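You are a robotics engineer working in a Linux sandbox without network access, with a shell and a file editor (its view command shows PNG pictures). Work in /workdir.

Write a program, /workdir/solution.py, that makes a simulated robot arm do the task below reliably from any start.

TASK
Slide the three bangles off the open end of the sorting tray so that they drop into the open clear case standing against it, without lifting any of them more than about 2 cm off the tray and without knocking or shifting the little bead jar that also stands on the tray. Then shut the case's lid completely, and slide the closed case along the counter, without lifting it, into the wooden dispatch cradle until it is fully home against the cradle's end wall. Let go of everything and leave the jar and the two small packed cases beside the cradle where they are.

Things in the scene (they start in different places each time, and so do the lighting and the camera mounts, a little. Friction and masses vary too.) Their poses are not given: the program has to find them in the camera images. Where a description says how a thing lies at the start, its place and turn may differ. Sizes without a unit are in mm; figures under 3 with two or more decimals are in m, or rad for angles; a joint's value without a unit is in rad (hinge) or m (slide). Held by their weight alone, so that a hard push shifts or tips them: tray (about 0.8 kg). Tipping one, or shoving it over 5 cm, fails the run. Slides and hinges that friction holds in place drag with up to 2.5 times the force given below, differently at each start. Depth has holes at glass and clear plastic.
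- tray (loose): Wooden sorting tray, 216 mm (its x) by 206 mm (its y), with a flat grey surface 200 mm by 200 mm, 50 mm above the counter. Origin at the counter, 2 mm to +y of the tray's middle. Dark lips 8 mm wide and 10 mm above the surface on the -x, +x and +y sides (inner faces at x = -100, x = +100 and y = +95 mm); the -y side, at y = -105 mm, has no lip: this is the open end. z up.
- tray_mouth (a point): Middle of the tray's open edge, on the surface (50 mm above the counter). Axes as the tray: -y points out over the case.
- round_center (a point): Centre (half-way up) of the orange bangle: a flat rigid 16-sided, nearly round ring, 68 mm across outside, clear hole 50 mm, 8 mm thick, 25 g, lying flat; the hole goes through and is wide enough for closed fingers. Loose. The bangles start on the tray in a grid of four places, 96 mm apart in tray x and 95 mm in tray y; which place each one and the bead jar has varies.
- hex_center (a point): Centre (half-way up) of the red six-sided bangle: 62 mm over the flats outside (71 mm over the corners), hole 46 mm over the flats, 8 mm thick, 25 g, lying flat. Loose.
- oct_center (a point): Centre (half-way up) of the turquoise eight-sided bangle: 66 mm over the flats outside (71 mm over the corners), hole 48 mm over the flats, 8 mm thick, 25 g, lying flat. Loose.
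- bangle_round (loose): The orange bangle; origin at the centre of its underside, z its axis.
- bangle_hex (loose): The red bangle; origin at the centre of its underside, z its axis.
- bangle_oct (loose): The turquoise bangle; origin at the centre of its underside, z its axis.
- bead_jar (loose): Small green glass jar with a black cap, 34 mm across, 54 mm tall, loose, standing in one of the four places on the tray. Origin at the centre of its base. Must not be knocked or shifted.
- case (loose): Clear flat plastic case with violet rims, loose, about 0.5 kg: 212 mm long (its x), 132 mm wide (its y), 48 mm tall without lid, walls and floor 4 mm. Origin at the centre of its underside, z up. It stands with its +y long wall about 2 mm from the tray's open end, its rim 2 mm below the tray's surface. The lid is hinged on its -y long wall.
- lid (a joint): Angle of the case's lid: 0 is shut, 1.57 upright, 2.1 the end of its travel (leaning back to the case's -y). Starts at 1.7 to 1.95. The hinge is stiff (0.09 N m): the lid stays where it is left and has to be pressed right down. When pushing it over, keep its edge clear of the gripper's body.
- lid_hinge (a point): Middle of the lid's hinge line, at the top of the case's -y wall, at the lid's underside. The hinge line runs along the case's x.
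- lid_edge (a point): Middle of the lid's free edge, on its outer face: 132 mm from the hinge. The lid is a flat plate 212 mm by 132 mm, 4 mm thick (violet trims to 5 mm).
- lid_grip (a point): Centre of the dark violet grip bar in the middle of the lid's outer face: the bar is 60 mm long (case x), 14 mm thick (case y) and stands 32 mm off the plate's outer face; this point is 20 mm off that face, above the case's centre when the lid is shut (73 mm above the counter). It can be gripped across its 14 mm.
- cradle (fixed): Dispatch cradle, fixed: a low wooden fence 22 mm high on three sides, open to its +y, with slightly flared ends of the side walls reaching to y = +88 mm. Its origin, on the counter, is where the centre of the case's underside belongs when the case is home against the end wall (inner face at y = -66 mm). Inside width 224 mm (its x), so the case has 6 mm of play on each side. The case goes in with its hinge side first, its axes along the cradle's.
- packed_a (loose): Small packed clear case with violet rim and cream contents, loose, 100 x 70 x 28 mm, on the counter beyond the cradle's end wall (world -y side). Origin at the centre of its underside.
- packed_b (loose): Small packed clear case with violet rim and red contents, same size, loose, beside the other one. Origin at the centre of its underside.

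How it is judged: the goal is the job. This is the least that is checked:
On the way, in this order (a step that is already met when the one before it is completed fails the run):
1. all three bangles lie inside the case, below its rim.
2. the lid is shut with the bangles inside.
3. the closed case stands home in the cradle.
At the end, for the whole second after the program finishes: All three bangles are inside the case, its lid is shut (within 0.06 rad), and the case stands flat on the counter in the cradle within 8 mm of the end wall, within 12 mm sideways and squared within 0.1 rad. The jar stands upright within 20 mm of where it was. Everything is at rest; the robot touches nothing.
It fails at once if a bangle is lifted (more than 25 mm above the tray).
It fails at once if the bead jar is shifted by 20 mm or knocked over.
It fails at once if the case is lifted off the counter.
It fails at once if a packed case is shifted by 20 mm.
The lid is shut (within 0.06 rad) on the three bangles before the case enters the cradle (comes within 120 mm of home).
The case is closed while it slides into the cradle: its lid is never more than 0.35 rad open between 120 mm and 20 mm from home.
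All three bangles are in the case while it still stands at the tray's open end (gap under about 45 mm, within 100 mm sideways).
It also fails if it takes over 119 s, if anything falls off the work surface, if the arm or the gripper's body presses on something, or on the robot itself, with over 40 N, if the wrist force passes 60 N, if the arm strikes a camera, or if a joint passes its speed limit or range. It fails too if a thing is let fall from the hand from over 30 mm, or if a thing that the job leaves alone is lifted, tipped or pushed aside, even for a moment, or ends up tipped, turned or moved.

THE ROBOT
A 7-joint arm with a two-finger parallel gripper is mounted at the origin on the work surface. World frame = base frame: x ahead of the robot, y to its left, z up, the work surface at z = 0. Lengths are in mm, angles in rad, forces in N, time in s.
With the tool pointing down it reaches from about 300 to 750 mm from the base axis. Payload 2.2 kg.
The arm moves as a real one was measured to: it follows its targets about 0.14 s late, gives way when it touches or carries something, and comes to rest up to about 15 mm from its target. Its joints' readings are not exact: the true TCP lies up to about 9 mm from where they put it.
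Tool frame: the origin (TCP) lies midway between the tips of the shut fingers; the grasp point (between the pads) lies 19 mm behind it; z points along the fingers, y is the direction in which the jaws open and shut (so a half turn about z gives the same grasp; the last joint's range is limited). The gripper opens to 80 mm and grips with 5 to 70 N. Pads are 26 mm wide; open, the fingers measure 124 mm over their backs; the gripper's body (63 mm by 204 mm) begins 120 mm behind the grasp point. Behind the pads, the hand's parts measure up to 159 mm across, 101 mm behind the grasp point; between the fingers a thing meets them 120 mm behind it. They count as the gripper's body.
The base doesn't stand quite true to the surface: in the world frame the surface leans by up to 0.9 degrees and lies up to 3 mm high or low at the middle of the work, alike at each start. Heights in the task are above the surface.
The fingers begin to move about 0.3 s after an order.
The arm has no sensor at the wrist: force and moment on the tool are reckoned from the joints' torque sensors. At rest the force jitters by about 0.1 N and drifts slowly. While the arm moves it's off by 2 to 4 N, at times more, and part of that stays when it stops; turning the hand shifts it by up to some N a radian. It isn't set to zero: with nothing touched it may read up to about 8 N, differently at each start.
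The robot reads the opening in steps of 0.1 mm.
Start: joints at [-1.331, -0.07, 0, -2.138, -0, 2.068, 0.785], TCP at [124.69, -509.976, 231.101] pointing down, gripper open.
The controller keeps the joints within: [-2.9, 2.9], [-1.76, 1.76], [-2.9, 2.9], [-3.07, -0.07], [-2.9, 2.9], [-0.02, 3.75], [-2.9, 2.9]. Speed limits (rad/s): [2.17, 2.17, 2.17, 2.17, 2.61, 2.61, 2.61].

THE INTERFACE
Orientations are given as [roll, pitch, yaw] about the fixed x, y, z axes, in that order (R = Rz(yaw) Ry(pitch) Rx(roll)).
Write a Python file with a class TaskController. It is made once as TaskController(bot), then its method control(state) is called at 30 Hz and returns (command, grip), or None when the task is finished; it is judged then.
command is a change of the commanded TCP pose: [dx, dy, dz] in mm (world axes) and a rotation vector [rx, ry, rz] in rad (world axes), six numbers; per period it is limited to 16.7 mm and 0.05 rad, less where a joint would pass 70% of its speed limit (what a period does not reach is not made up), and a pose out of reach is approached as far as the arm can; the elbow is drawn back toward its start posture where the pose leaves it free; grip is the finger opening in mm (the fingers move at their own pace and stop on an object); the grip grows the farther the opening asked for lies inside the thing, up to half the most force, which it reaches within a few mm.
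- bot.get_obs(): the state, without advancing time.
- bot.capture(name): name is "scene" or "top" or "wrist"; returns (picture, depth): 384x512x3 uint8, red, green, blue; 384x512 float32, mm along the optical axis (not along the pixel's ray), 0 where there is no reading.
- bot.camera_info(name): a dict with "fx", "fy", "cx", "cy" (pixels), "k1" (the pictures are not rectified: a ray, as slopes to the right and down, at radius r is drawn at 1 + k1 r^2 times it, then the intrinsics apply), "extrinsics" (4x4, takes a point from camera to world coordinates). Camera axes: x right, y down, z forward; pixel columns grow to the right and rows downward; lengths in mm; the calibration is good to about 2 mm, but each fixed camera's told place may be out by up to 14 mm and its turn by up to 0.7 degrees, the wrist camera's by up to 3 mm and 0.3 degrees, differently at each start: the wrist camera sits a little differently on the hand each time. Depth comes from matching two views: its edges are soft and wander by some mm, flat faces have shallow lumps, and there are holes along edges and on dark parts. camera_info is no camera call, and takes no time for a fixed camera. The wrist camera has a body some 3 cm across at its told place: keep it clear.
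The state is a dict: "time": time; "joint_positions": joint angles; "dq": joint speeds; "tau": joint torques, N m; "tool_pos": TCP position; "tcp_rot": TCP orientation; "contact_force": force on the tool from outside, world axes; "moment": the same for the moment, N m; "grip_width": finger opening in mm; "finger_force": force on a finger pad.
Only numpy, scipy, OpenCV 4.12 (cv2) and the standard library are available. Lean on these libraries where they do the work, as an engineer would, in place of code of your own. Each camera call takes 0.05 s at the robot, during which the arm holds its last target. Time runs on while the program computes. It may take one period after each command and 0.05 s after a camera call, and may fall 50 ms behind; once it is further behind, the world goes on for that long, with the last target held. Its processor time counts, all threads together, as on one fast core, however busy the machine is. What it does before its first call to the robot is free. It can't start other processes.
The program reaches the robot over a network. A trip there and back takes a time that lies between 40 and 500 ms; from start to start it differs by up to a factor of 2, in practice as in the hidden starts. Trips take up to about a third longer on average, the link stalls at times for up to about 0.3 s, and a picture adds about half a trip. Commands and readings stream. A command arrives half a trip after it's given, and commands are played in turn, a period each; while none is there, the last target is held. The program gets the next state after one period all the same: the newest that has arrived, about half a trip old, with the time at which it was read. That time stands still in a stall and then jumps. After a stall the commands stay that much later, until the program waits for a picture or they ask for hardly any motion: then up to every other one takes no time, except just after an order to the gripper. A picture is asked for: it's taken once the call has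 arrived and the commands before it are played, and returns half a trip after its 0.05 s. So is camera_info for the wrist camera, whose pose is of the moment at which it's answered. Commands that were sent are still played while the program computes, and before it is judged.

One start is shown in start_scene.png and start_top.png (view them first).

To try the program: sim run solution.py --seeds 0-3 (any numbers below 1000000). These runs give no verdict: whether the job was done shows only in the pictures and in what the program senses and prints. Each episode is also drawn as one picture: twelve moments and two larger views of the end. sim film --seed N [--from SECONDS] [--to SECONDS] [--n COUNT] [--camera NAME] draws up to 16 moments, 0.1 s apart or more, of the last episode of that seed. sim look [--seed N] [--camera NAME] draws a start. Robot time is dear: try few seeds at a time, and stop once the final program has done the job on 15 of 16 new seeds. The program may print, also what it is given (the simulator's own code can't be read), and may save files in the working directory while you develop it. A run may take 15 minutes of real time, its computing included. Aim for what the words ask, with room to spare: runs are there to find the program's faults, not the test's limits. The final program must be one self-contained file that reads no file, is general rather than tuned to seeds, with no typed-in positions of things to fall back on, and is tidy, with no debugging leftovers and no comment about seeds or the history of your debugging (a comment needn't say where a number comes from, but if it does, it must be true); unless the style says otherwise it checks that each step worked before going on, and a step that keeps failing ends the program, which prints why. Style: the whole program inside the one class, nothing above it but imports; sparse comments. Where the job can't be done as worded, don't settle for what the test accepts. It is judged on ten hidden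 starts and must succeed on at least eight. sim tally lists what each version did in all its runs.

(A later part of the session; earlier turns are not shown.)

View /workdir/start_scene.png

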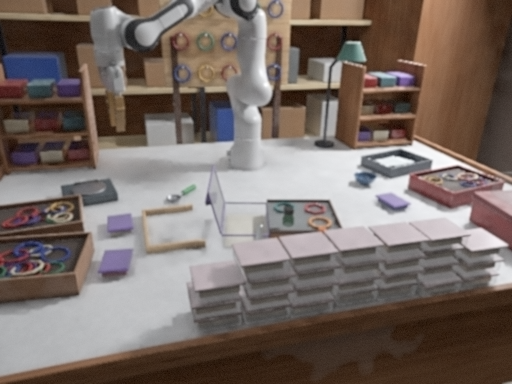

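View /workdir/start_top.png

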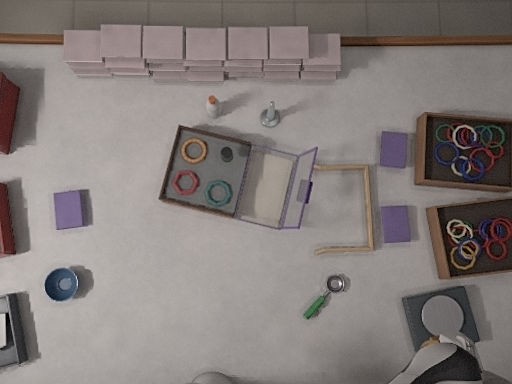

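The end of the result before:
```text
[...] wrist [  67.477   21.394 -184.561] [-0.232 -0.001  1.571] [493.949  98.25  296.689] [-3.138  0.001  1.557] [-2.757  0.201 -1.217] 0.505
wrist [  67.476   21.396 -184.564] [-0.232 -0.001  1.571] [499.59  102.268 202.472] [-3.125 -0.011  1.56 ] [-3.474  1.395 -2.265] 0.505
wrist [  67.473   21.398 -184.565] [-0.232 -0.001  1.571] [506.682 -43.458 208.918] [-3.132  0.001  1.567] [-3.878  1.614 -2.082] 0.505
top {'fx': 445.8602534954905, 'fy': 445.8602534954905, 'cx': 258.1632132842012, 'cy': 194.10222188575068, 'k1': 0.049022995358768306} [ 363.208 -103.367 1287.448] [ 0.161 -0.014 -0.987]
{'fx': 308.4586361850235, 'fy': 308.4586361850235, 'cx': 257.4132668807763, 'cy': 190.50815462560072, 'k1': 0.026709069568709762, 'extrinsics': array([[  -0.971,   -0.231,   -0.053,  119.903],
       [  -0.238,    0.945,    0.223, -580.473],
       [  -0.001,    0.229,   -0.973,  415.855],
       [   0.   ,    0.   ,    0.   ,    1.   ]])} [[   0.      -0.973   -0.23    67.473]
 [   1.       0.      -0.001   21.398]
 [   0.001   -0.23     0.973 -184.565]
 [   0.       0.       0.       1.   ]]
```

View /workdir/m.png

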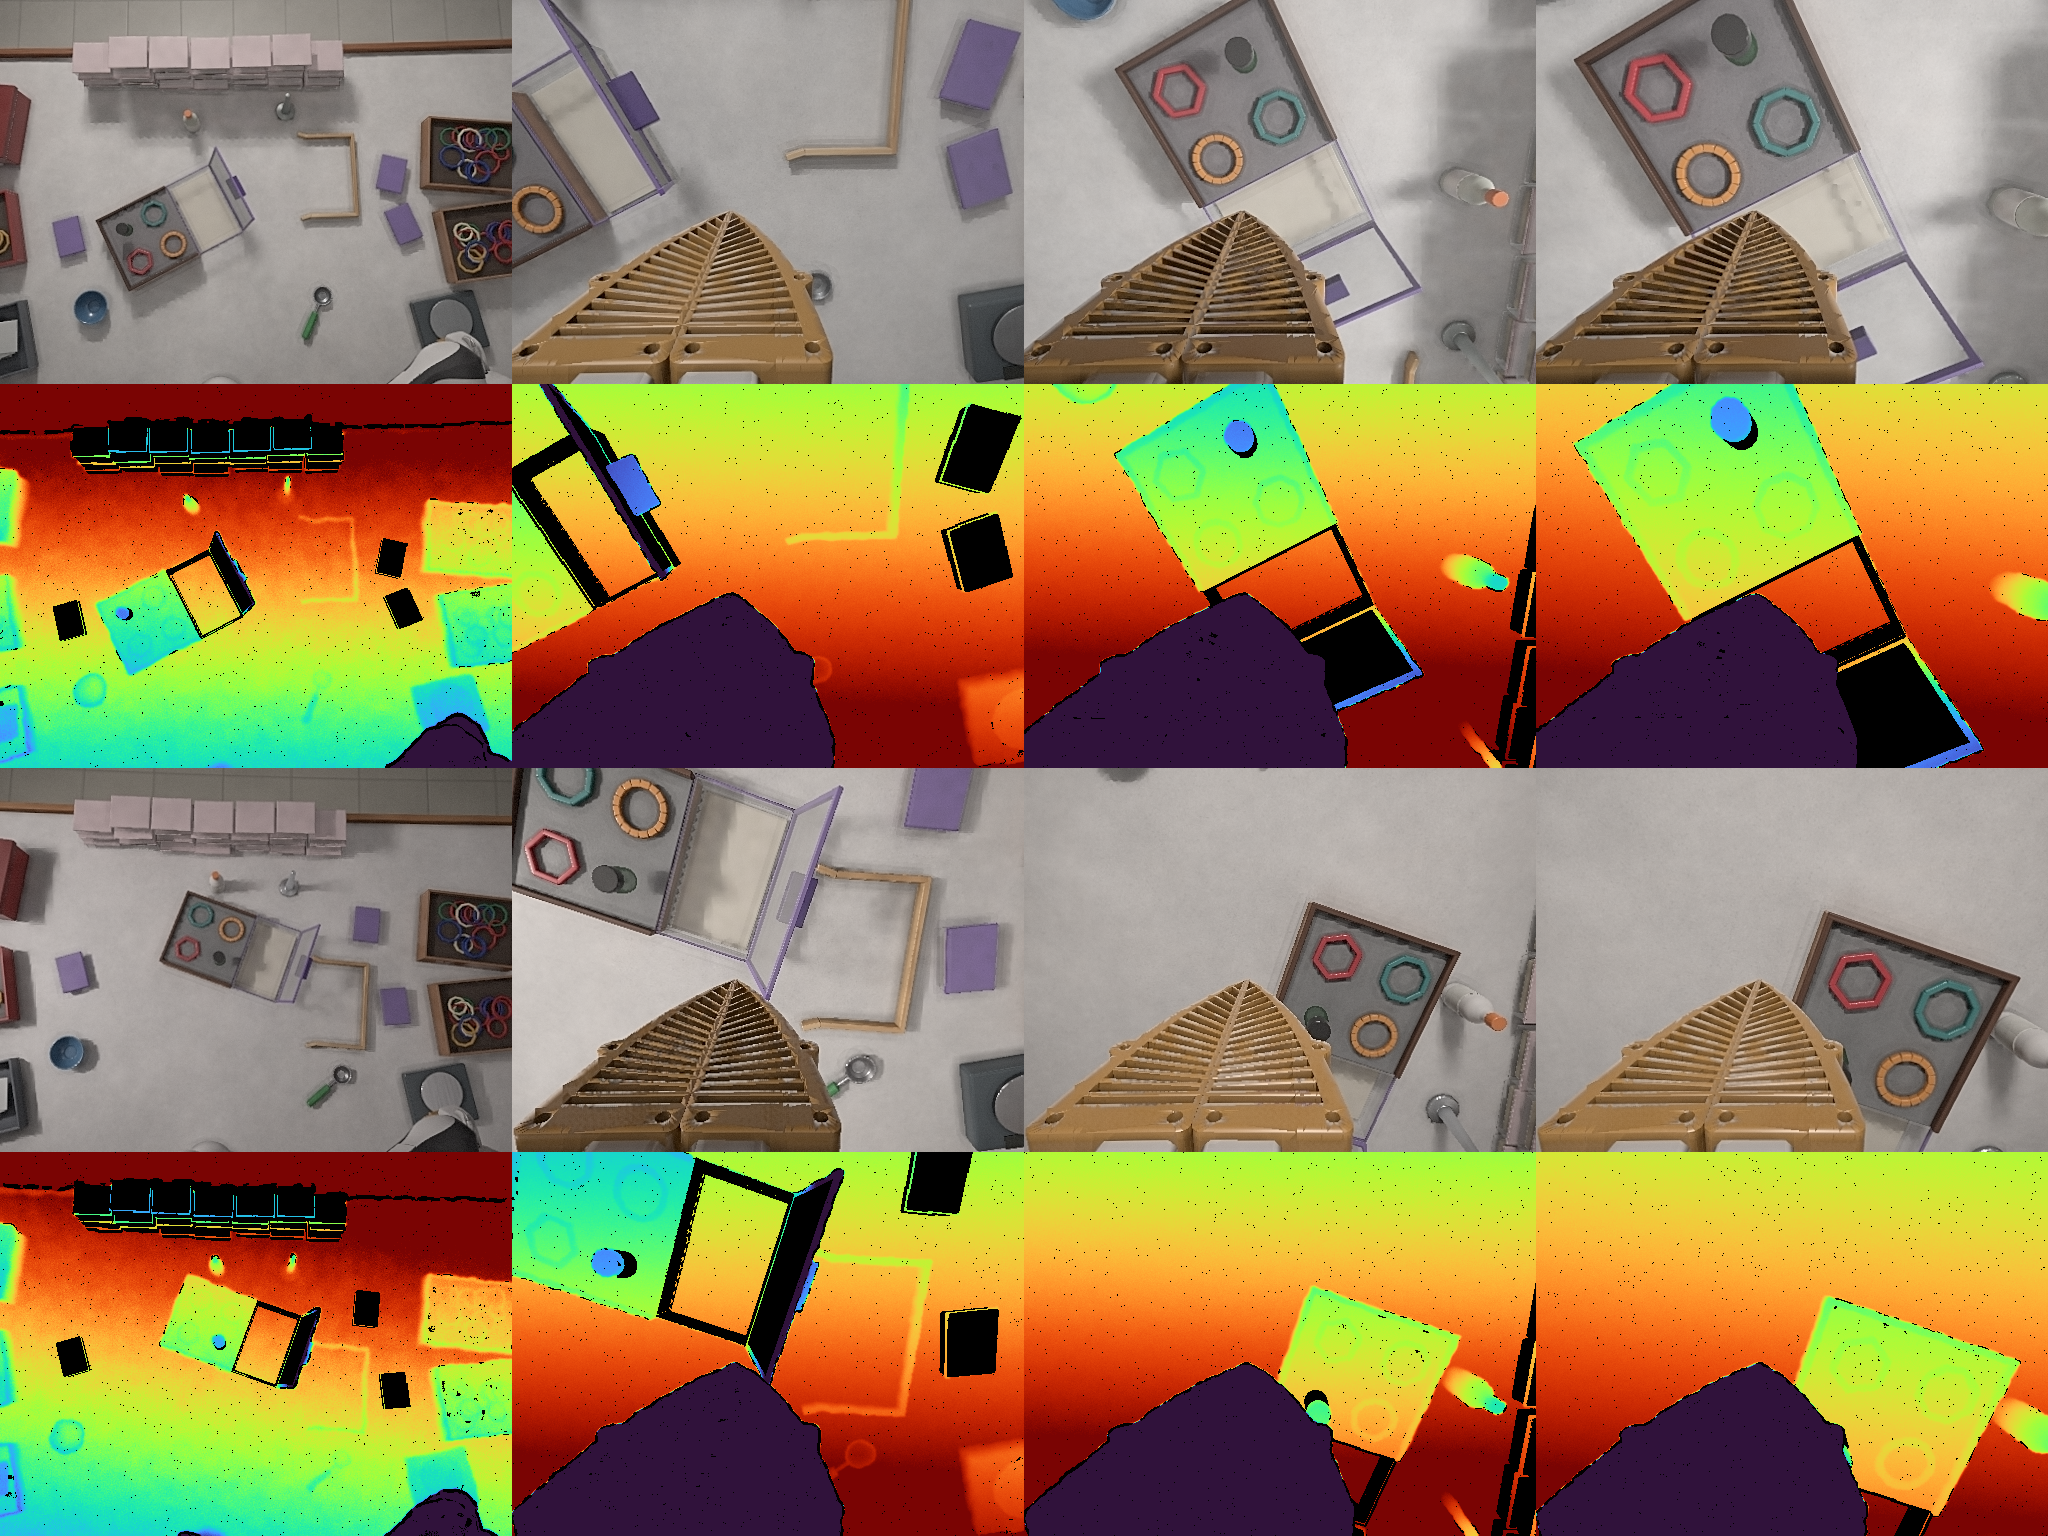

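```bash
cd /workdir && cat > dev/kin.py <<'E'
import numpy as np
from scipy.spatial.transform import Rotation as Rot
DH=[(0,333,0),(0,0,-1),(0,316,1),(82.5,0,1),(-82.5,384,-1),(0,0,1),(88,107,1)]
def fk(q,L=0):
    T=np.eye(4);Z=[];O=[]
    for (a,d,s),t in zip(DH,q):
        ca,sa=(1,0) if s==0 else (0,s); c,n=np.cos(t),np.sin(t)
        T=T@np.array([[c,-n,0,a],[n*ca,c*ca,-sa,-sa*d],[n*sa,c*sa,ca,ca*d],[0,0,0,1]]);Z.append(T[:3,2]);O.append(T[:3,3])
    p=T[:3,3]+L*T[:3,2];Z=np.array(Z)
    return p,T[:3,:3]@Rot.from_euler('z',-np.pi/4).as_matrix(),np.vstack([np.cross(Z,p-np.array(O)).T/1000,Z.T])
def plot(series,name,W=1800,H=190):
    import cv2
    out=[]
    for ttl,t,ys in series:
        im=np.full((H,W,3),255,np.uint8);lo=min(np.min(y) for y in ys);hi=max(np.max(y) for y in ys)+1e-9
        y0=int(H-5-(0-lo)/(hi-lo)*(H-10));cv2.line(im,(0,y0),(W,y0),(200,200,200))
        for s in range(int(t[0])+1,int(t[-1])+1):
            x=int((s-t[0])/(t[-1]-t[0])*W);cv2.line(im,(x,0),(x,H),(235,235,235));cv2.putText(im,str(s),(x,H-3),0,.35,(0,0,0))
        for y,c in zip(ys,[(0,0,255),(0,150,0),(255,0,0),(0,0,0)]):
            cv2.polylines(im,[np.c_[(t-t[0])/(t[-1]-t[0])*W,H-5-(y-lo)/(hi-lo)*(H-10)].astype(np.int32)],False,c)
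        cv2.putText(im,'%s [%.3f %.3f]'%(ttl,lo,hi),(5,15),0,.5,(0,0,0));im[-1]=0;out.append(im)
    cv2.imwrite(name,np.vstack(out))
E
cat > dev/b.py <<'E'
import pickle,sys;sys.path.insert(0,'dev')
from kin import *
np.set_printoptions(precision=4,suppress=True,linewidth=170)
log,caps=pickle.load(open('dev/probe_1.pkl','rb'))
for i in (0,200,500):
    st=log[i][0];p,R,J=fk(st['joint_positions']);print(R.T@(st['tool_pos']-p),(Rot.from_matrix(R).inv()*Rot.from_euler('xyz',st['tcp_rot'])).as_rotvec(),st['joint_positions'])
L=(R.T@(st['tool_pos']-p))[2]
t=np.array([l[0]['time'] for l in log]);Q=np.array([l[0]['joint_positions'] for l in log]);QD=[]
for st,p,rv in log:
    q=st['joint_positions'].copy()
    for _ in range(4):
        pp,R,J=fk(q,L);q+=np.linalg.pinv(J)@np.r_[(p-pp)/1000,(Rot.from_rotvec(rv)*Rot.from_matrix(R).inv()).as_rotvec()]
    QD.append(q)
QD=np.array(QD);k=np.arange(len(t))/30
plot([('q%d'%(j+1),k[380:],[Q[380:,j],np.roll(QD[:,j],12)[380:]]) for j in range(7)],'m.png')
E
python3 dev/b.py
```

View /workdir/m.png

```text
[ -0.   -0.  205.3] [ 0.     -0.      0.0004] [-1.331  -0.0708  0.     -2.1384 -0.      2.0679  0.785 ]
[  0.   -0.  205.3] [0.     0.     0.0004] [-0.3346 -0.1631  0.14   -2.071   0.0254  1.9033  0.0304]
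[  0.   -0.  205.3] [0.     0.     0.0004] [ 0.1258 -0.0866  0.0617 -2.2262  0.0081  2.1283 -0.6156]
```

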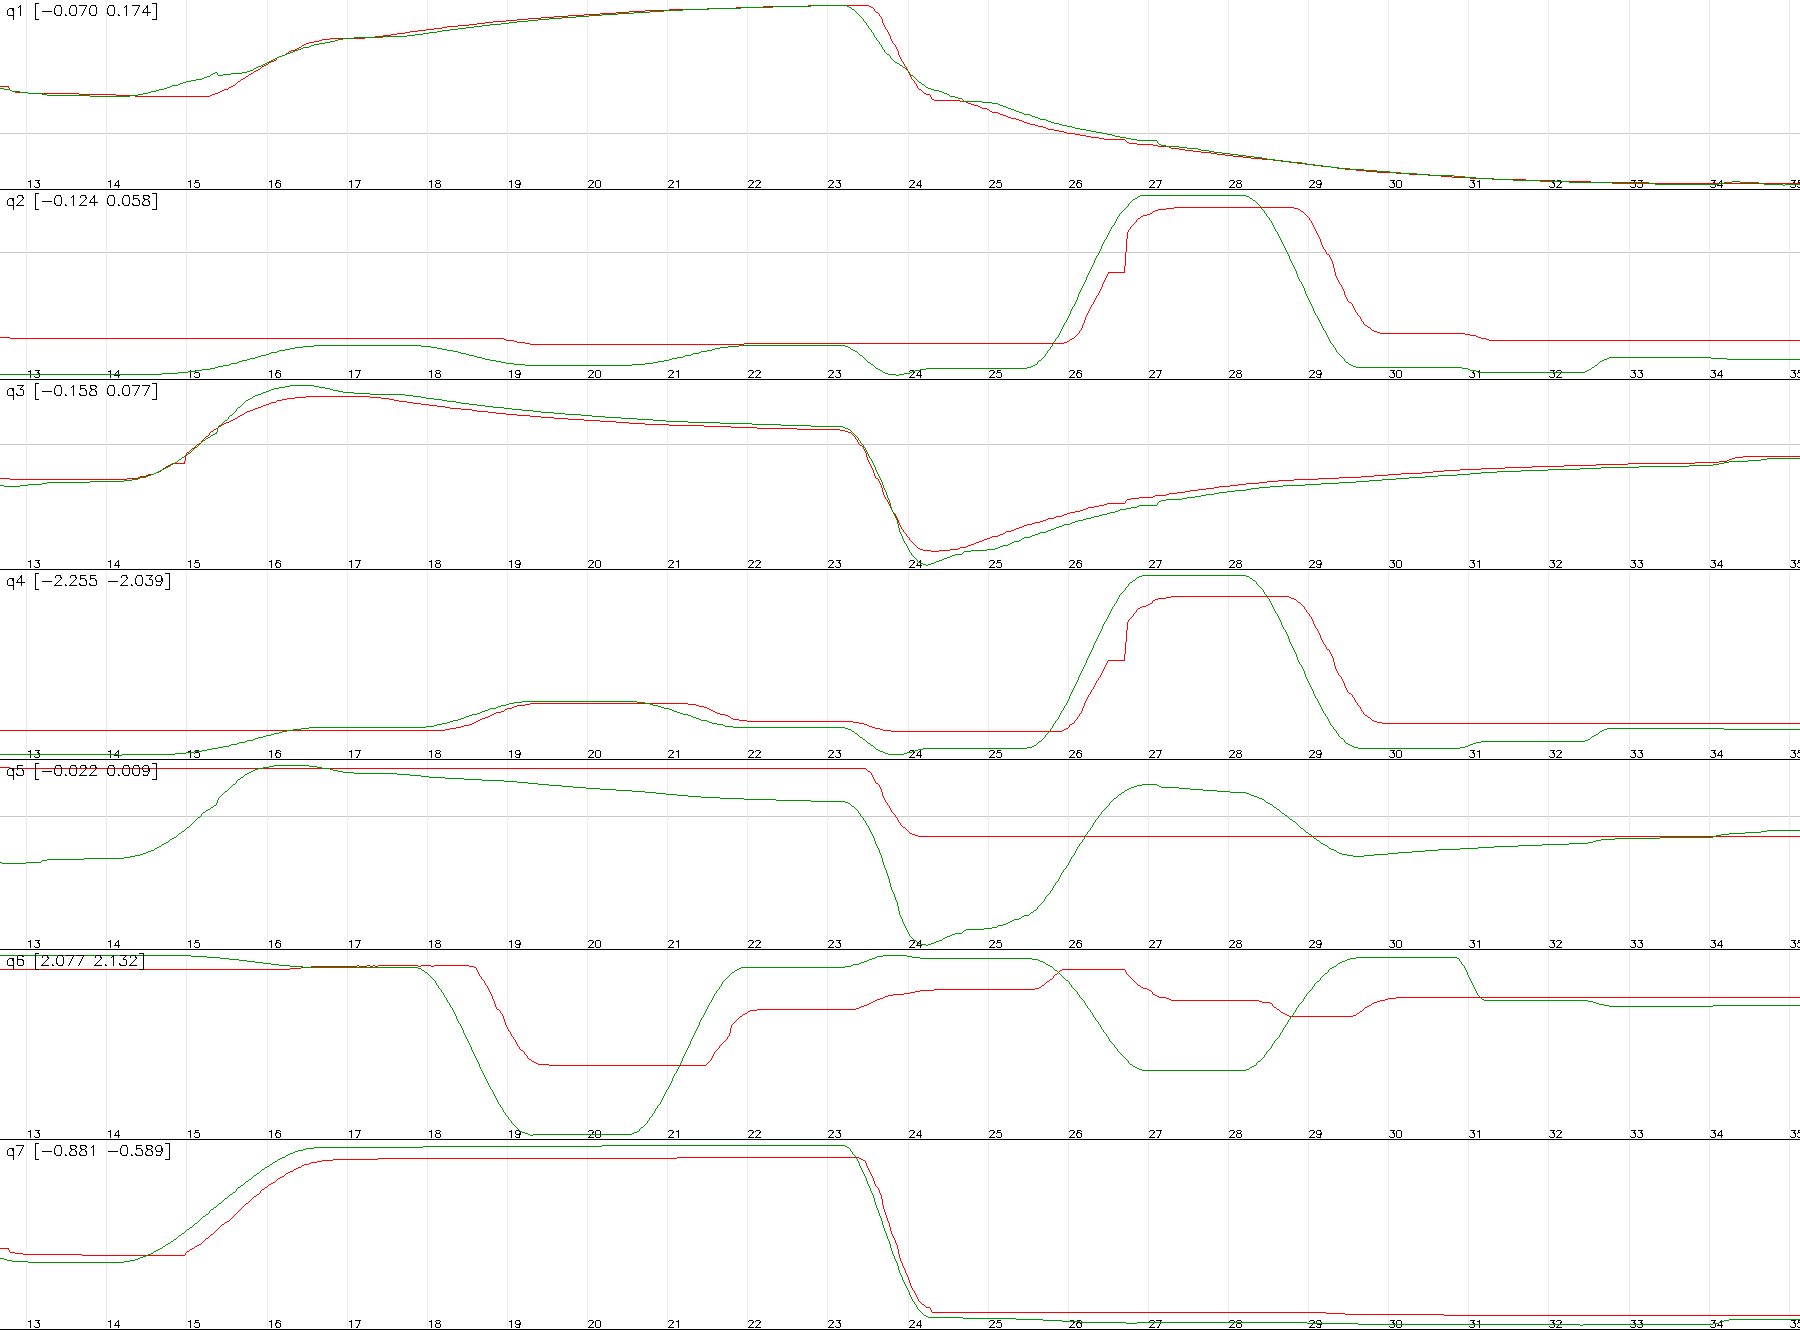

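```bash
cd /workdir && cat > dev/c.py <<'E'
import pickle,sys;sys.path.insert(0,'dev')
from kin import *
from scipy.optimize import least_squares
np.set_printoptions(precision=3,suppress=True,linewidth=170)
log,caps=pickle.load(open('dev/probe_1.pkl','rb'));L=205.3
i0=290
log=log[i0:]
t=np.array([l[0]['time'] for l in log]);Q=np.array([l[0]['joint_positions'] for l in log]);DQ=np.array([l[0]['dq'] for l in log])
P=np.array([l[1] for l in log]);RV=[Rot.from_rotvec(l[2]) for l in log]
FK=[fk(q,L) for q in Q]; JF=np.array([fk(q,0)[2] for q in Q]);JT=np.array([f[2] for f in FK])
def errs(d):
    E=[]
    for i in range(len(t)):
        k=max(i-d,0);p,R,J=FK[i];E.append(np.linalg.pinv(J)@np.r_[(P[k]-p)/1000,(RV[k]*Rot.from_matrix(R).inv()).as_rotvec()])
    return np.array(E)
Kq=np.diag([40,30,50,25,35,25,10.]);Dq=np.diag([4,6,5,5,3,2,1.])
for d in (9,):
  E=errs(d)
  ser=[[] for _ in range(7)]
  for kx in (400,750):
    K=Kq+np.einsum('nij,i,nik->njk',JF,np.array([kx]*3+[15]*3),JF);D=Dq+np.einsum('nij,i,nik->njk',JF,np.array([37]*3+[2]*3),JF)
    T=np.einsum('nij,nj->ni',K,E)-np.einsum('nij,nj->ni',D,DQ)
    for j in range(7):ser[j].append(T[:,j])
  plot([('t%d'%(j+1),np.arange(len(t))[100:]/30,[np.clip(s[100:],-3,3) for s in ser[j]]+[np.clip(DQ[100:,j]*20,-1,1)]) for j in range(7)],'m.png')
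print(np.round(np.diff(t),3)[100:200])
E
python3 dev/c.py
```

View /workdir/m.png

```text
[0.025 0.025 0.    0.092 0.025 0.033 0.042 0.042 0.033 0.025 0.017 0.033 0.042 0.033 0.017 0.033 0.033 0.058 0.017 0.033 0.05  0.033 0.042 0.033 0.025 0.033 0.033 0.033
 0.042 0.033 0.025 0.033 0.033 0.017 0.033 0.05  0.033 0.042 0.033 0.008 0.033 0.058 0.033 0.025 0.033 0.025 0.033 0.025 0.025 0.033 0.05  0.033 0.042 0.033 0.017 0.
 0.    0.    0.    0.183 0.033 0.033 0.025 0.033 0.025 0.033 0.042 0.033 0.042 0.033 0.033 0.033 0.042 0.033 0.017 0.025 0.033 0.042 0.033 0.042 0.033 0.033 0.033 0.042
 0.025 0.033 0.033 0.042 0.033 0.033 0.033 0.017 0.033 0.05  0.033 0.025 0.033 0.042 0.033 0.017]
```

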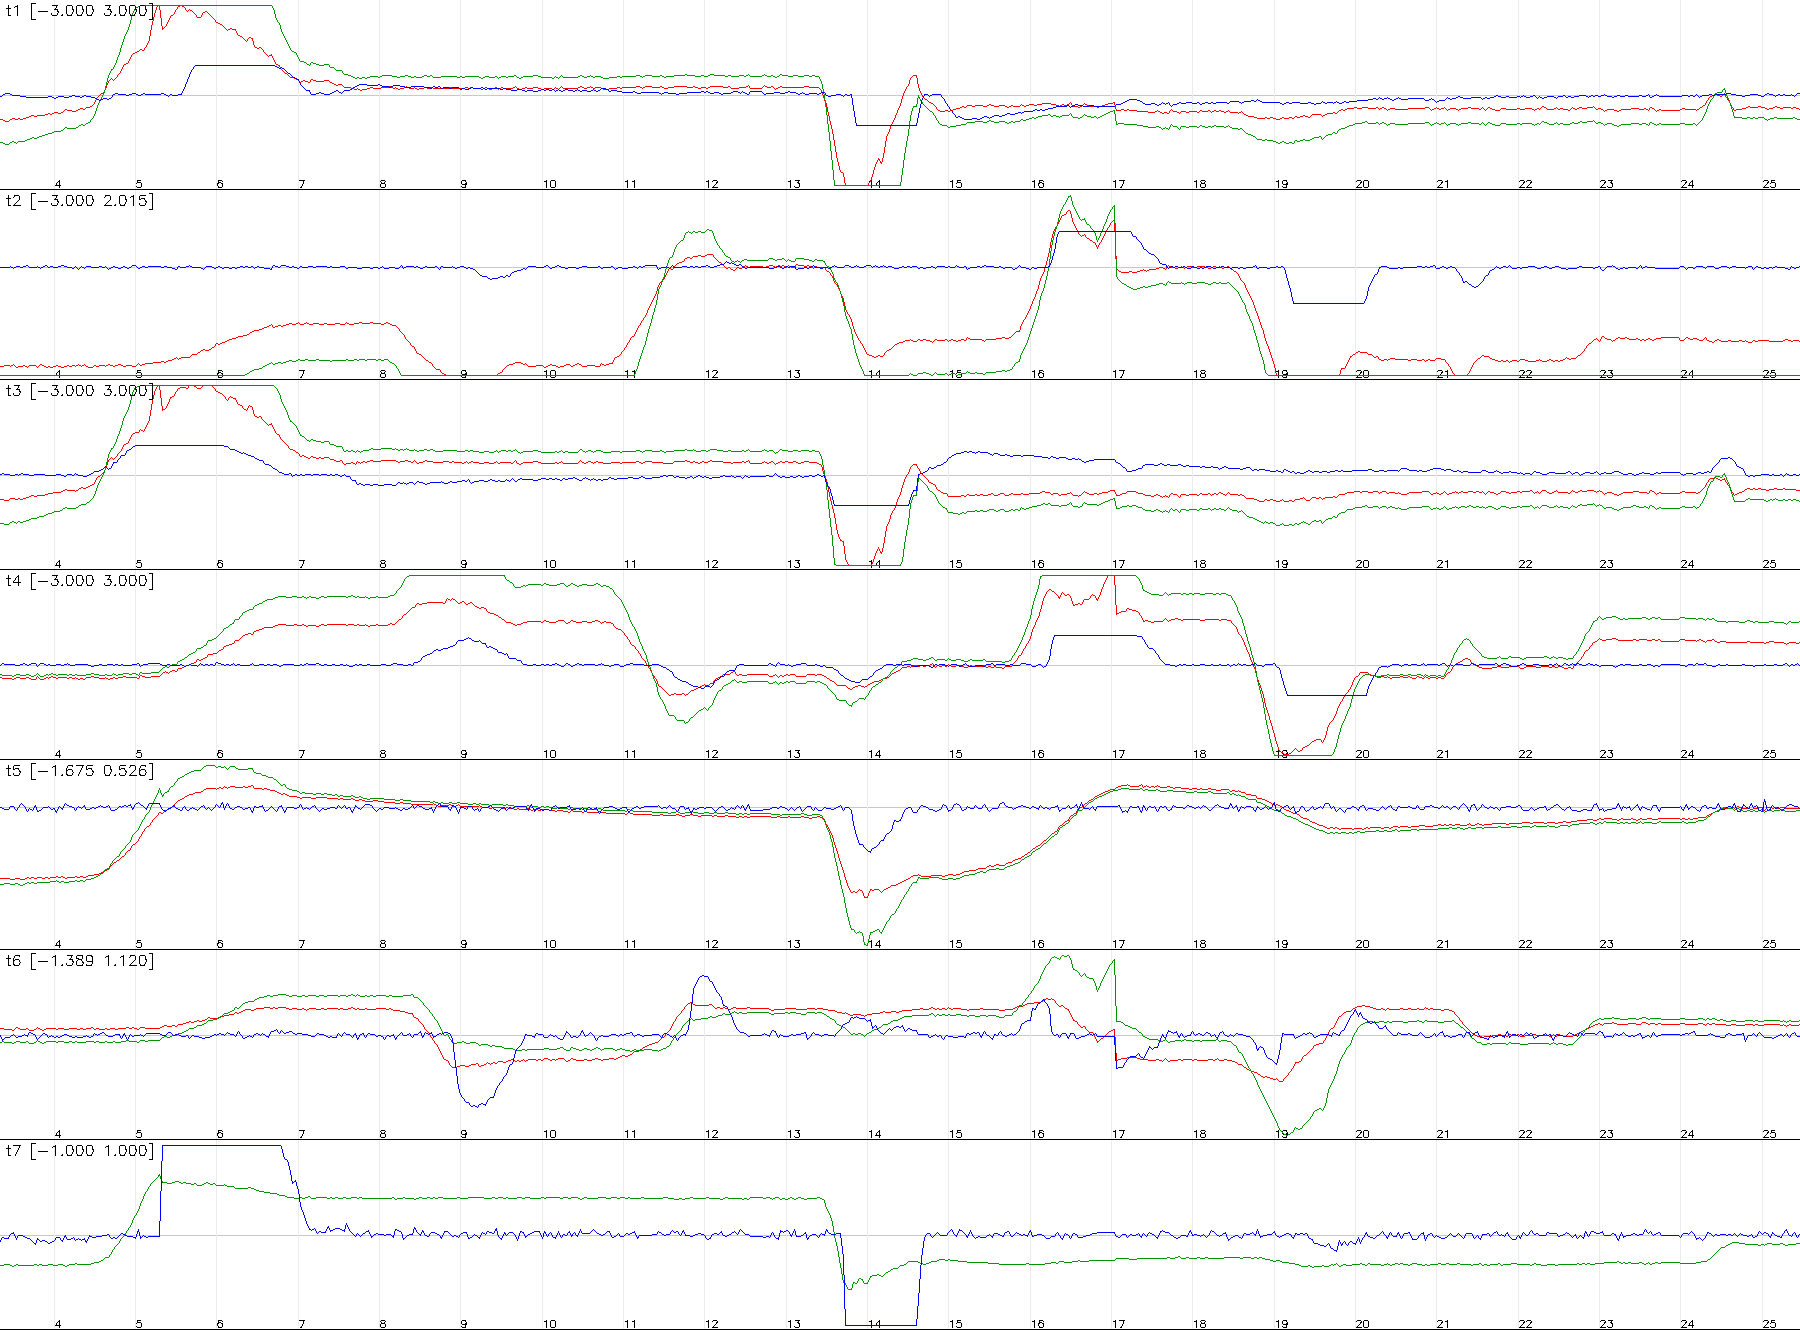

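```bash
cd /workdir && cat > dev/d.py <<'E'
import pickle,numpy as np,cv2
np.set_printoptions(precision=3,suppress=True,linewidth=170)
def cloud(d,ci):
    v,u=np.mgrid[:384,:512];x=(u-ci['cx'])/ci['fx'];y=(v-ci['cy'])/ci['fy'];a,b=x,y
    for _ in range(4):k=1+ci['k1']*(a*a+b*b);a,b=x/k,y/k
    E=np.array(ci['extrinsics']);return (np.dstack([a,b,a*0+1])*d[...,None])@E[:3,:3].T+E[:3,3]
rows=[]
for f in (0,1):
    log,caps=pickle.load(open(f'dev/probe_{f}.pkl','rb'));r=[];r2=[]
    for i in (0,3,4,5,6,7):
        n,im,d,ci,o=caps[i];P=cloud(d,ci);ok=(d>230)&(abs(P[...,2])<35)&(P[...,0]<760)&(P[...,0]>200)&(abs(P[...,1])<450)
        p=P[ok];m=np.ones(len(p),bool);A=np.c_[p[:,0]-500,p[:,1],np.ones(len(p))]
        for th in (10,6,4,3,3):
            c=np.linalg.lstsq(A[m],p[m,2],rcond=None)[0];m=abs(A@c-p[:,2])<th
        h=P[...,2]-(c[0]*(P[...,0]-500)+c[1]*P[...,1]+c[2]);t=(abs(h-50)<5)&(d>0)
        print(n,c*[1000,1000,1],np.std((A@c-p[:,2])[m]),np.median(h[t]),np.std(h[t]))
        if i in(0,3,6):
            r.append(cv2.applyColorMap(np.clip(h*3+30,0,255).astype(np.uint8),cv2.COLORMAP_TURBO)*(d>0)[...,None])
            x=cv2.GaussianBlur(im.astype(np.float32),(0,0),.7);x=x/np.median(x[ok],0);l=np.log(x+.05);l=l-l.mean(2,keepdims=True)
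            r2.append(np.clip(128+l[...,::-1]*300,0,255))
    rows+=[np.hstack(r),np.hstack(r2)]
cv2.imwrite('m.png',np.vstack(rows).astype(np.uint8))
cv2.imwrite('m2.png',cv2.resize(caps[3][1][:300,:450,::-1],None,fx=3.5,fy=3.5,interpolation=cv2.INTER_CUBIC))
E
python3 dev/d.py
```

View /workdir/m.png

View /workdir/m2.png

```text
top [-7.171 19.026 -1.097] 1.6170064748585602 49.30531796809077 2.677030627489277
wrist [-0.747  2.556  2.703] 0.9412179706632191 49.99705743071791 1.410712914768744
wrist [-0.086  2.498  2.803] 0.8086335710696488 50.18243675161858 1.65031510073035
wrist [2.859 3.53  4.752] 0.9317214747283882 50.14905712412749 1.2956417749351918
wrist [3.282 2.969 4.805] 0.8201049540124844 50.11484960149632 1.1826152419629066
wrist [1.865 2.03  3.882] 0.8446233877773058 49.8503895095285 1.4550905051732919
top [ 1.025 10.763  9.652] 1.6214108402497556 49.49958979592515 2.748335209693283
wrist [ 2.104 -0.947 -0.568] 0.9972154702388667 49.84872145244245 1.3198306308794763
wrist [9.572 1.506 1.317] 1.461583137364055 48.02152781804697 1.6209714120043788
wrist [6.325 4.648 1.831] 0.9222455739101308 50.32473025287697 1.3316613707561757
wrist [6.751 4.174 2.159] 0.8106866928547419 50.2698366439724 1.2435696057817103
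wrist [5.251 2.34  1.269] 0.8254397428818563 50.24905454527698 1.1945792135634201
```

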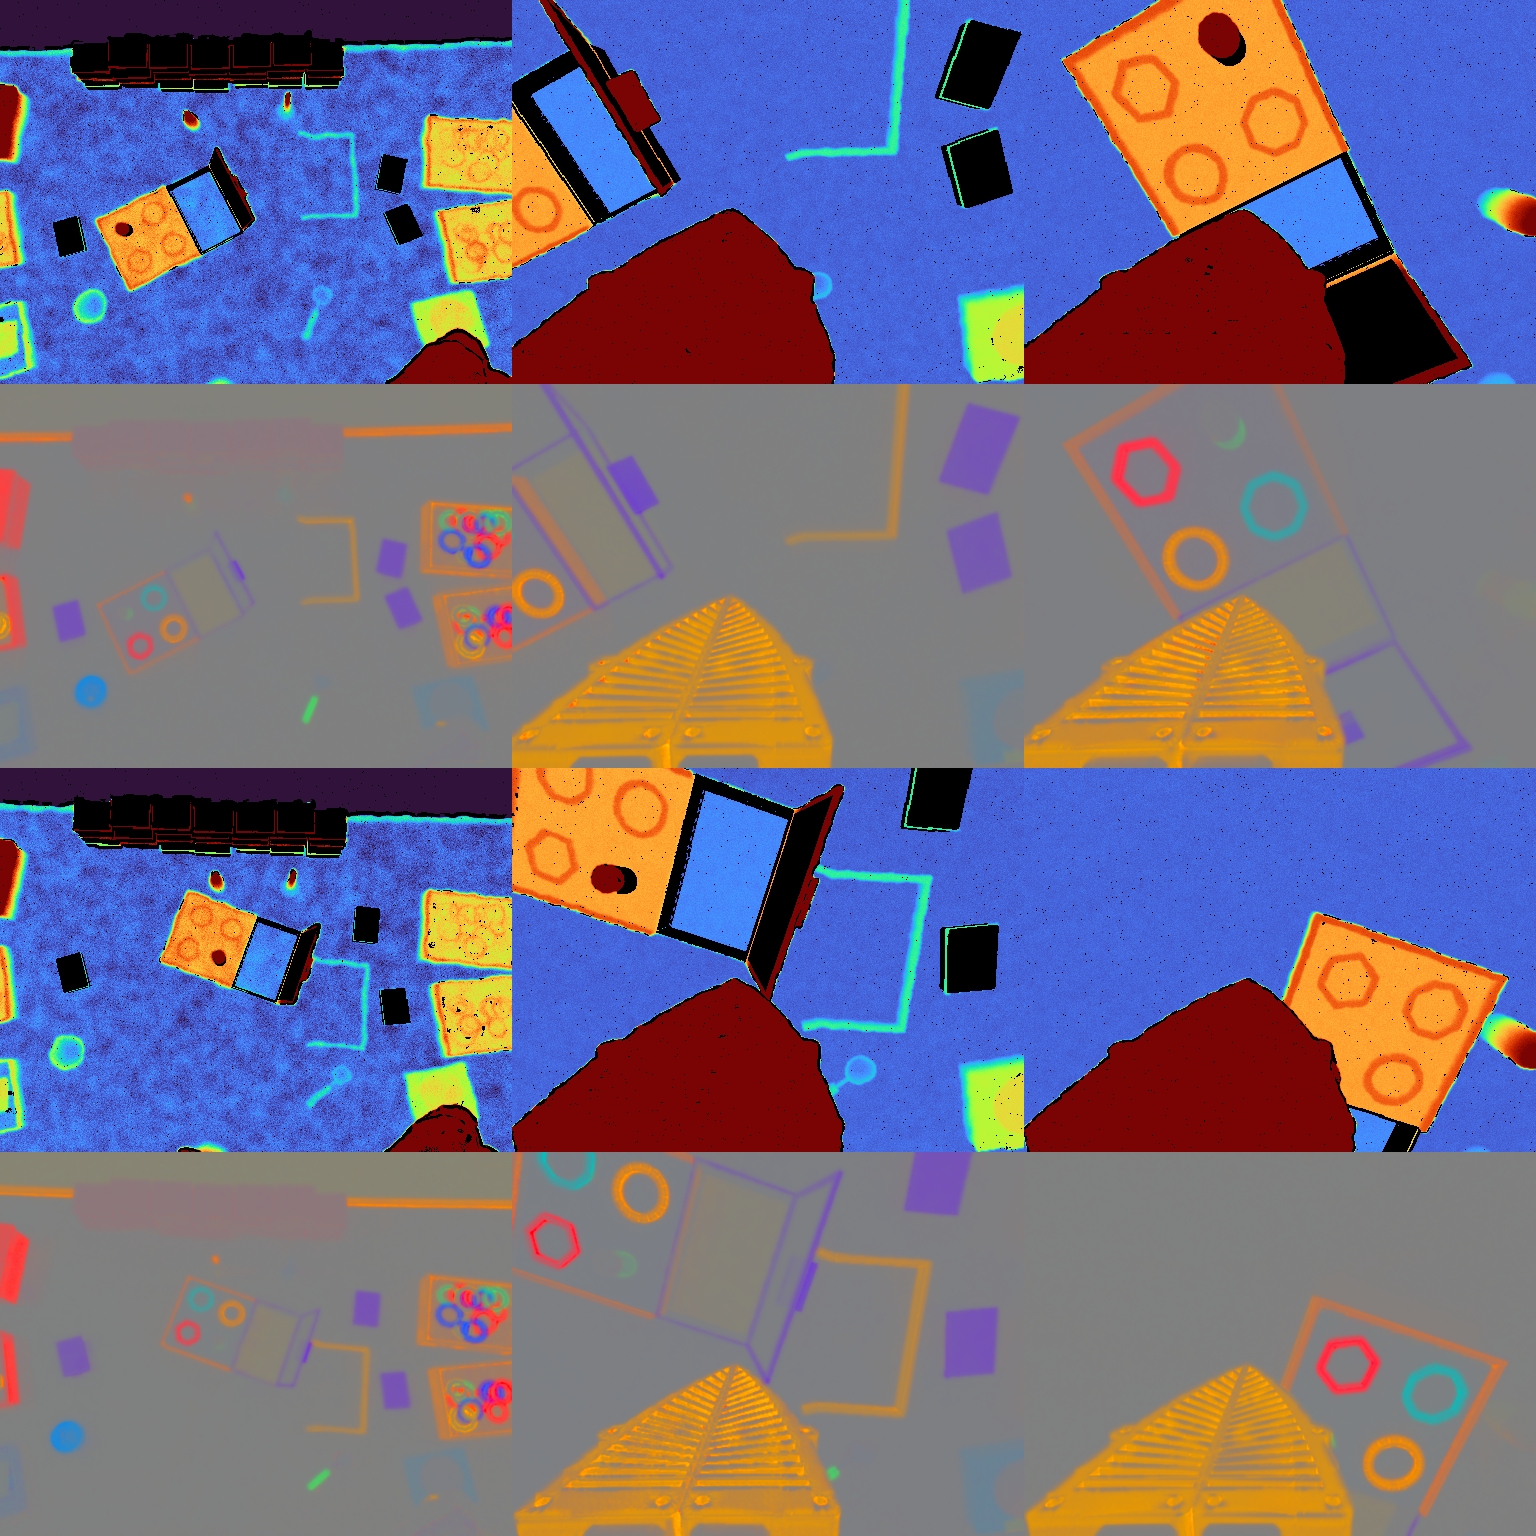

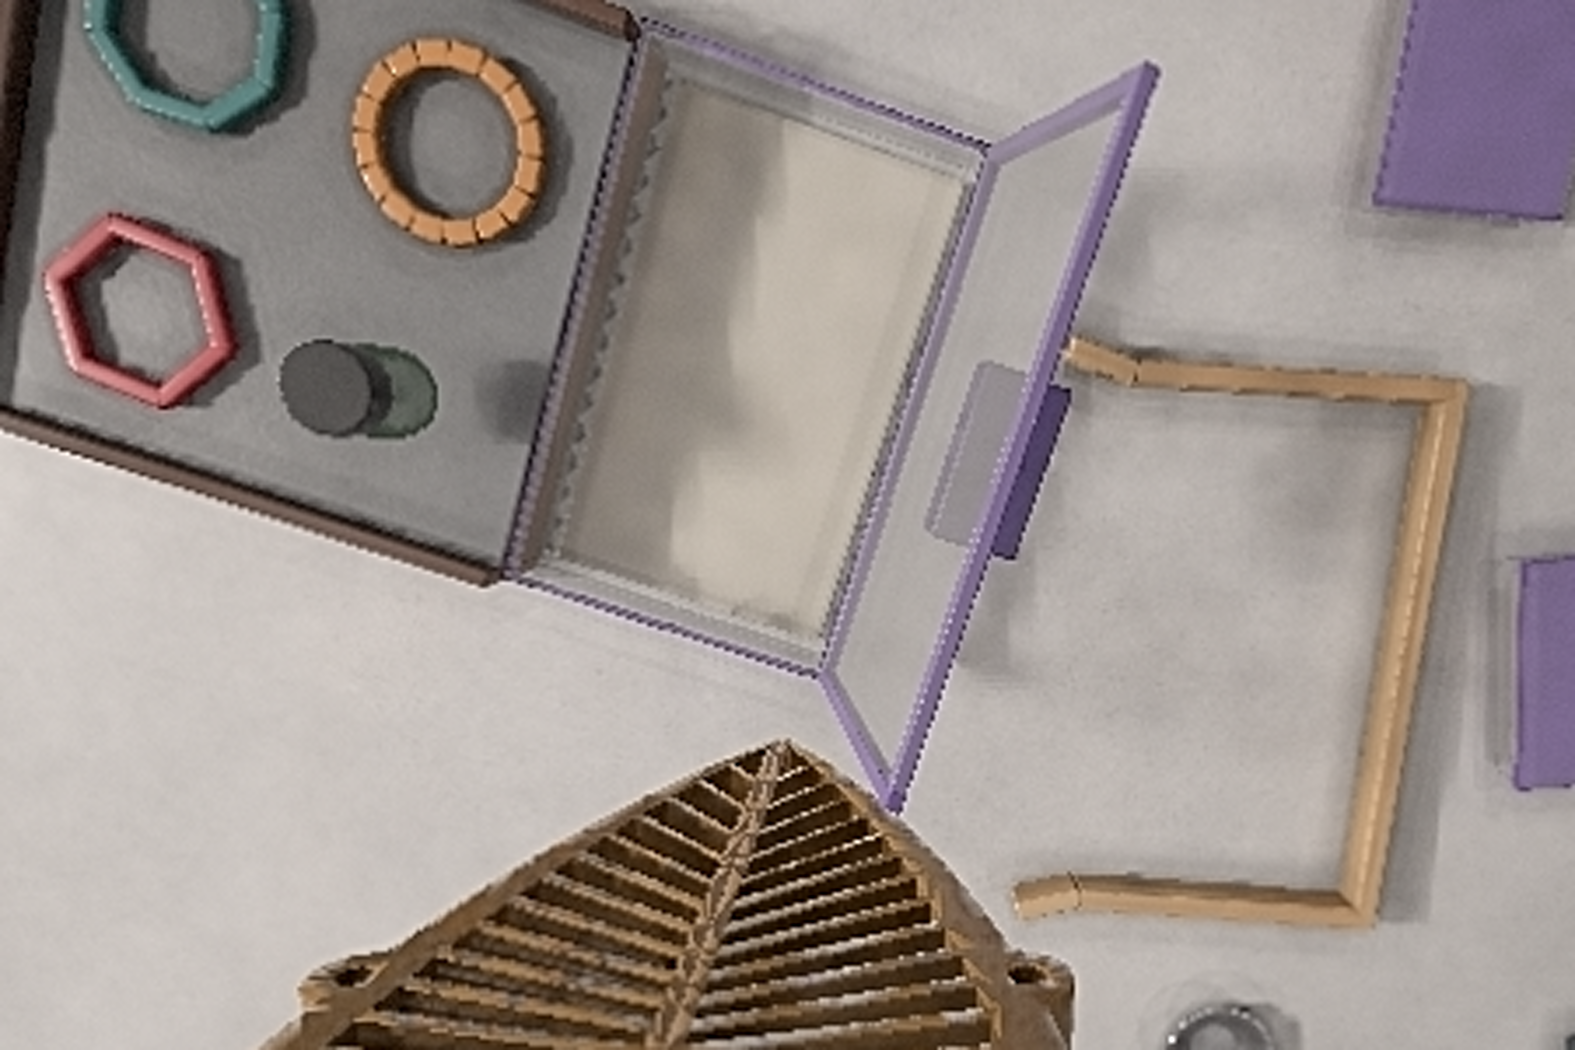

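```bash
cd /workdir && cat > dev/e.py <<'E'
import pickle,sys;sys.path.insert(0,'dev')
from kin import *
import cv2
np.set_printoptions(precision=3,suppress=True,linewidth=170)
log,caps=pickle.load(open('dev/probe_1.pkl','rb'));L=205.3
Q=np.array([l[0]['joint_positions'] for l in log]);P=np.array([l[1] for l in log]);RV=[Rot.from_rotvec(l[2]) for l in log]
best=None
for k in (0.003,0.005,0.007,0.01,0.015,.02):
    q=Q[0].copy();out=[]
    for i in range(len(Q)):
        p,R,J=fk(q,L);Ji=np.linalg.pinv(J);q=q+Ji@np.r_[(P[i]-p)/1000,(RV[i]*Rot.from_matrix(R).inv()).as_rotvec()]+k*(np.eye(7)-Ji@J)@(Q[0]-q);out.append(q)
    out=np.array(out);e=np.std(out[:-14]-Q[14:],0);print(k,e)
    if best is None or e[2]<best[0]:best=e[2],out
QD=best[1]
Kq=np.diag([40,30,50,25,35,25,10.])
i=np.array([i for i in range(30,len(Q)) if np.linalg.norm(P[i]-P[i-27])<1e-6 and (i==len(Q)-1 or np.linalg.norm(P[i+1]-P[i])>0)])
for k in i:
    JF=fk(Q[k],0)[2];K=Kq+JF.T@np.diag([400]*3+[15]*3)@JF
    p,R,J=fk(Q[k],L);e=np.linalg.pinv(J)@np.r_[(P[k]-p)/1000,(RV[k]*Rot.from_matrix(R).inv()).as_rotvec()]
    print(P[k],K@e,np.sign(np.round(Q[k]-Q[k-22],3)).astype(int),K@(QD[k]-Q[k]))
n,im,d,ci,o=caps[3]
x=cv2.GaussianBlur(im.astype(np.float32),(0,0),.7);x=x/np.median(x[20:60,250:350].reshape(-1,3),0);l=np.log(x+.05);a=l[...,0]-l[...,1];b=l[...,2]-l[...,1]
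for nm,(u,v) in dict(orange=(530,150),red=(205,275),teal=(275,50),rim=(850,98),lid=(1085,170),bar=(1035,470),wood=(1280,388),lip=(250,505),cream=(830,400),packed=(1480,100),side=(600,250),jar=(410,400)).items():
    u,v=int(u/3.5),int(v/3.5);print(nm,np.degrees(np.arctan2(b[v,u],a[v,u])),np.hypot(a[v,u],b[v,u]),x[v,u])
E=np.array(ci['extrinsics']);Y,X=np.meshgrid(np.arange(-150,-400,-.25),np.arange(580,300,-.25));p=(np.dstack([X,Y,X*0+21.8])-E[:3,3])@E[:3,:3];r=p[...,:2]/p[...,2:];r*=1+ci['k1']*(r*r).sum(2,keepdims=True)
o=cv2.remap(im,(r[...,0]*ci['fx']+ci['cx']).astype('f4'),(r[...,1]*ci['fx']+ci['cy']).astype('f4'),cv2.INTER_CUBIC);cv2.imwrite('m.png',o[...,::-1])
E
python3 dev/e.py
```

View /workdir/m.png

```text
0.003 [0.165 0.025 0.167 0.022 0.035 0.012 0.029]
0.005 [0.167 0.025 0.168 0.022 0.036 0.012 0.029]
0.007 [0.168 0.025 0.17  0.022 0.036 0.012 0.029]
0.01 [0.169 0.025 0.171 0.022 0.036 0.012 0.029]
0.015 [0.17  0.025 0.172 0.022 0.037 0.012 0.029]
0.02 [0.171 0.025 0.173 0.022 0.037 0.012 0.029]
[ 480. -200.  300.] [ 0.001  0.348  0.084  1.541 -0.743 -0.323 -0.321] [ 1  1 -1  1 -1 -1 -1] [-7.494 -0.165  8.998  1.745  0.175 -0.303 -0.525]
[ 480. -200.  200.] [ 0.016 -2.43   0.062  1.25  -0.78   0.392  0.097] [ 1  1 -1 -1 -1  1  0] [-11.785  -2.995  14.446   1.619   0.011   0.49   -0.062]
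[500. 100. 300.] [ 0.406  0.051  0.298  1.618  0.119  0.303 -0.354] [ 1  1 -1  1  0  0 -1] [-19.001  -3.656  22.324   3.742   3.304   0.633  -1.044]
[500. 100. 210.] [ 0.299 -2.509  0.355  1.164 -0.71   0.366 -0.15 ] [ 1  1 -1 -1  0  1  0] [-21.996  -5.525  26.965   3.119   2.021   0.85   -0.707]
[500.   0. 210.] [-0.621 -2.754 -0.6   -0.435 -0.85   0.088 -0.333] [-1  0  0  0  0  0 -1] [-24.833  -6.134  28.141   1.861   2.737   0.645  -1.078]
[500. 100. 210.] [ 0.269 -1.572  0.36   1.329  0.096  0.368  0.409] [ 1  0 -1  0  0  0  1] [-24.06   -4.873  29.566   3.474   2.976   0.898  -0.18 ]
[500. 100. 230.] [ 0.258 -2.74   0.375  1.446 -0.042 -0.34   0.411] [ 1  0 -1  0  0 -1  0] [-25.553  -7.026  30.424   4.265   3.503   0.324  -0.307]
[500. 100. 210.] [ 0.279  0.017  0.418 -0.341 -0.115  0.372  0.406] [ 1  0 -1  0  0  0  0] [-25.687  -3.631  31.895   2.054   2.924   0.965  -0.232]
[500. -50. 210.] [-0.515 -2.006 -0.482 -0.064 -0.74   0.359 -0.307] [-1  0  1  0  0  0  0] [-25.735  -5.057  29.737   2.08    2.638   0.91   -1.012]
[560. -50. 210.] [-0.609 -0.001 -0.581  1.51   0.235 -0.34  -0.257] [-1  1  1  1  0 -1  0] [-23.69    1.808  29.508   0.34   -1.423  -0.699   0.042]
[500. -50. 210.] [-0.477 -2.577 -0.541 -0.411 -0.225  0.367 -0.33 ] [-1 -1  1 -1  0  1  0] [-23.613  -5.503  27.051   1.565   2.993   0.84   -0.996]
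[500. -50. 215.] [-0.477 -2.604 -0.554 -0.065 -0.182 -0.002 -0.329] [-1 -1  1  0  0  0  0] [-23.19   -5.565  26.357   1.932   3.04    0.471  -0.995]
[505. -50. 215.] [-0.483 -2.005 -0.568  0.832 -0.133  0.16  -0.314] [-1  0  1  0  0  0  0] [-22.97   -4.595  26.304   2.573   2.627   0.591  -0.882]
[505. -45. 215.] [-0.43  -2.057 -0.482  0.746 -0.001  0.144 -0.103] [0 0 1 0 0 0 0] [-22.681  -4.671  26.087   2.495   2.777   0.573  -0.674]
orange -51.686268 0.4491476 [1.129 0.842 0.577]
red 3.2473934 0.49629718 [0.998 0.588 0.607]
teal -177.06879 0.37150776 [0.395 0.595 0.583]
rim 66.58775 0.14740656 [0.754 0.708 0.818]
lid -86.55814 0.004706285 [0.994 0.994 0.989]
bar 71.41346 0.39461485 [0.444 0.385 0.583]
wood -54.10747 0.28478312 [0.864 0.723 0.564]
lip -29.518225 0.15387906 [0.633 0.547 0.504]
cream -73.59883 0.056172457 [1.119 1.101 1.041]
packed 69.267334 0.33951995 [0.684 0.601 0.844]
side -9.256765 0.08494246 [0.575 0.525 0.517]
jar -139.84834 0.098236166 [0.525 0.57  0.532]
```

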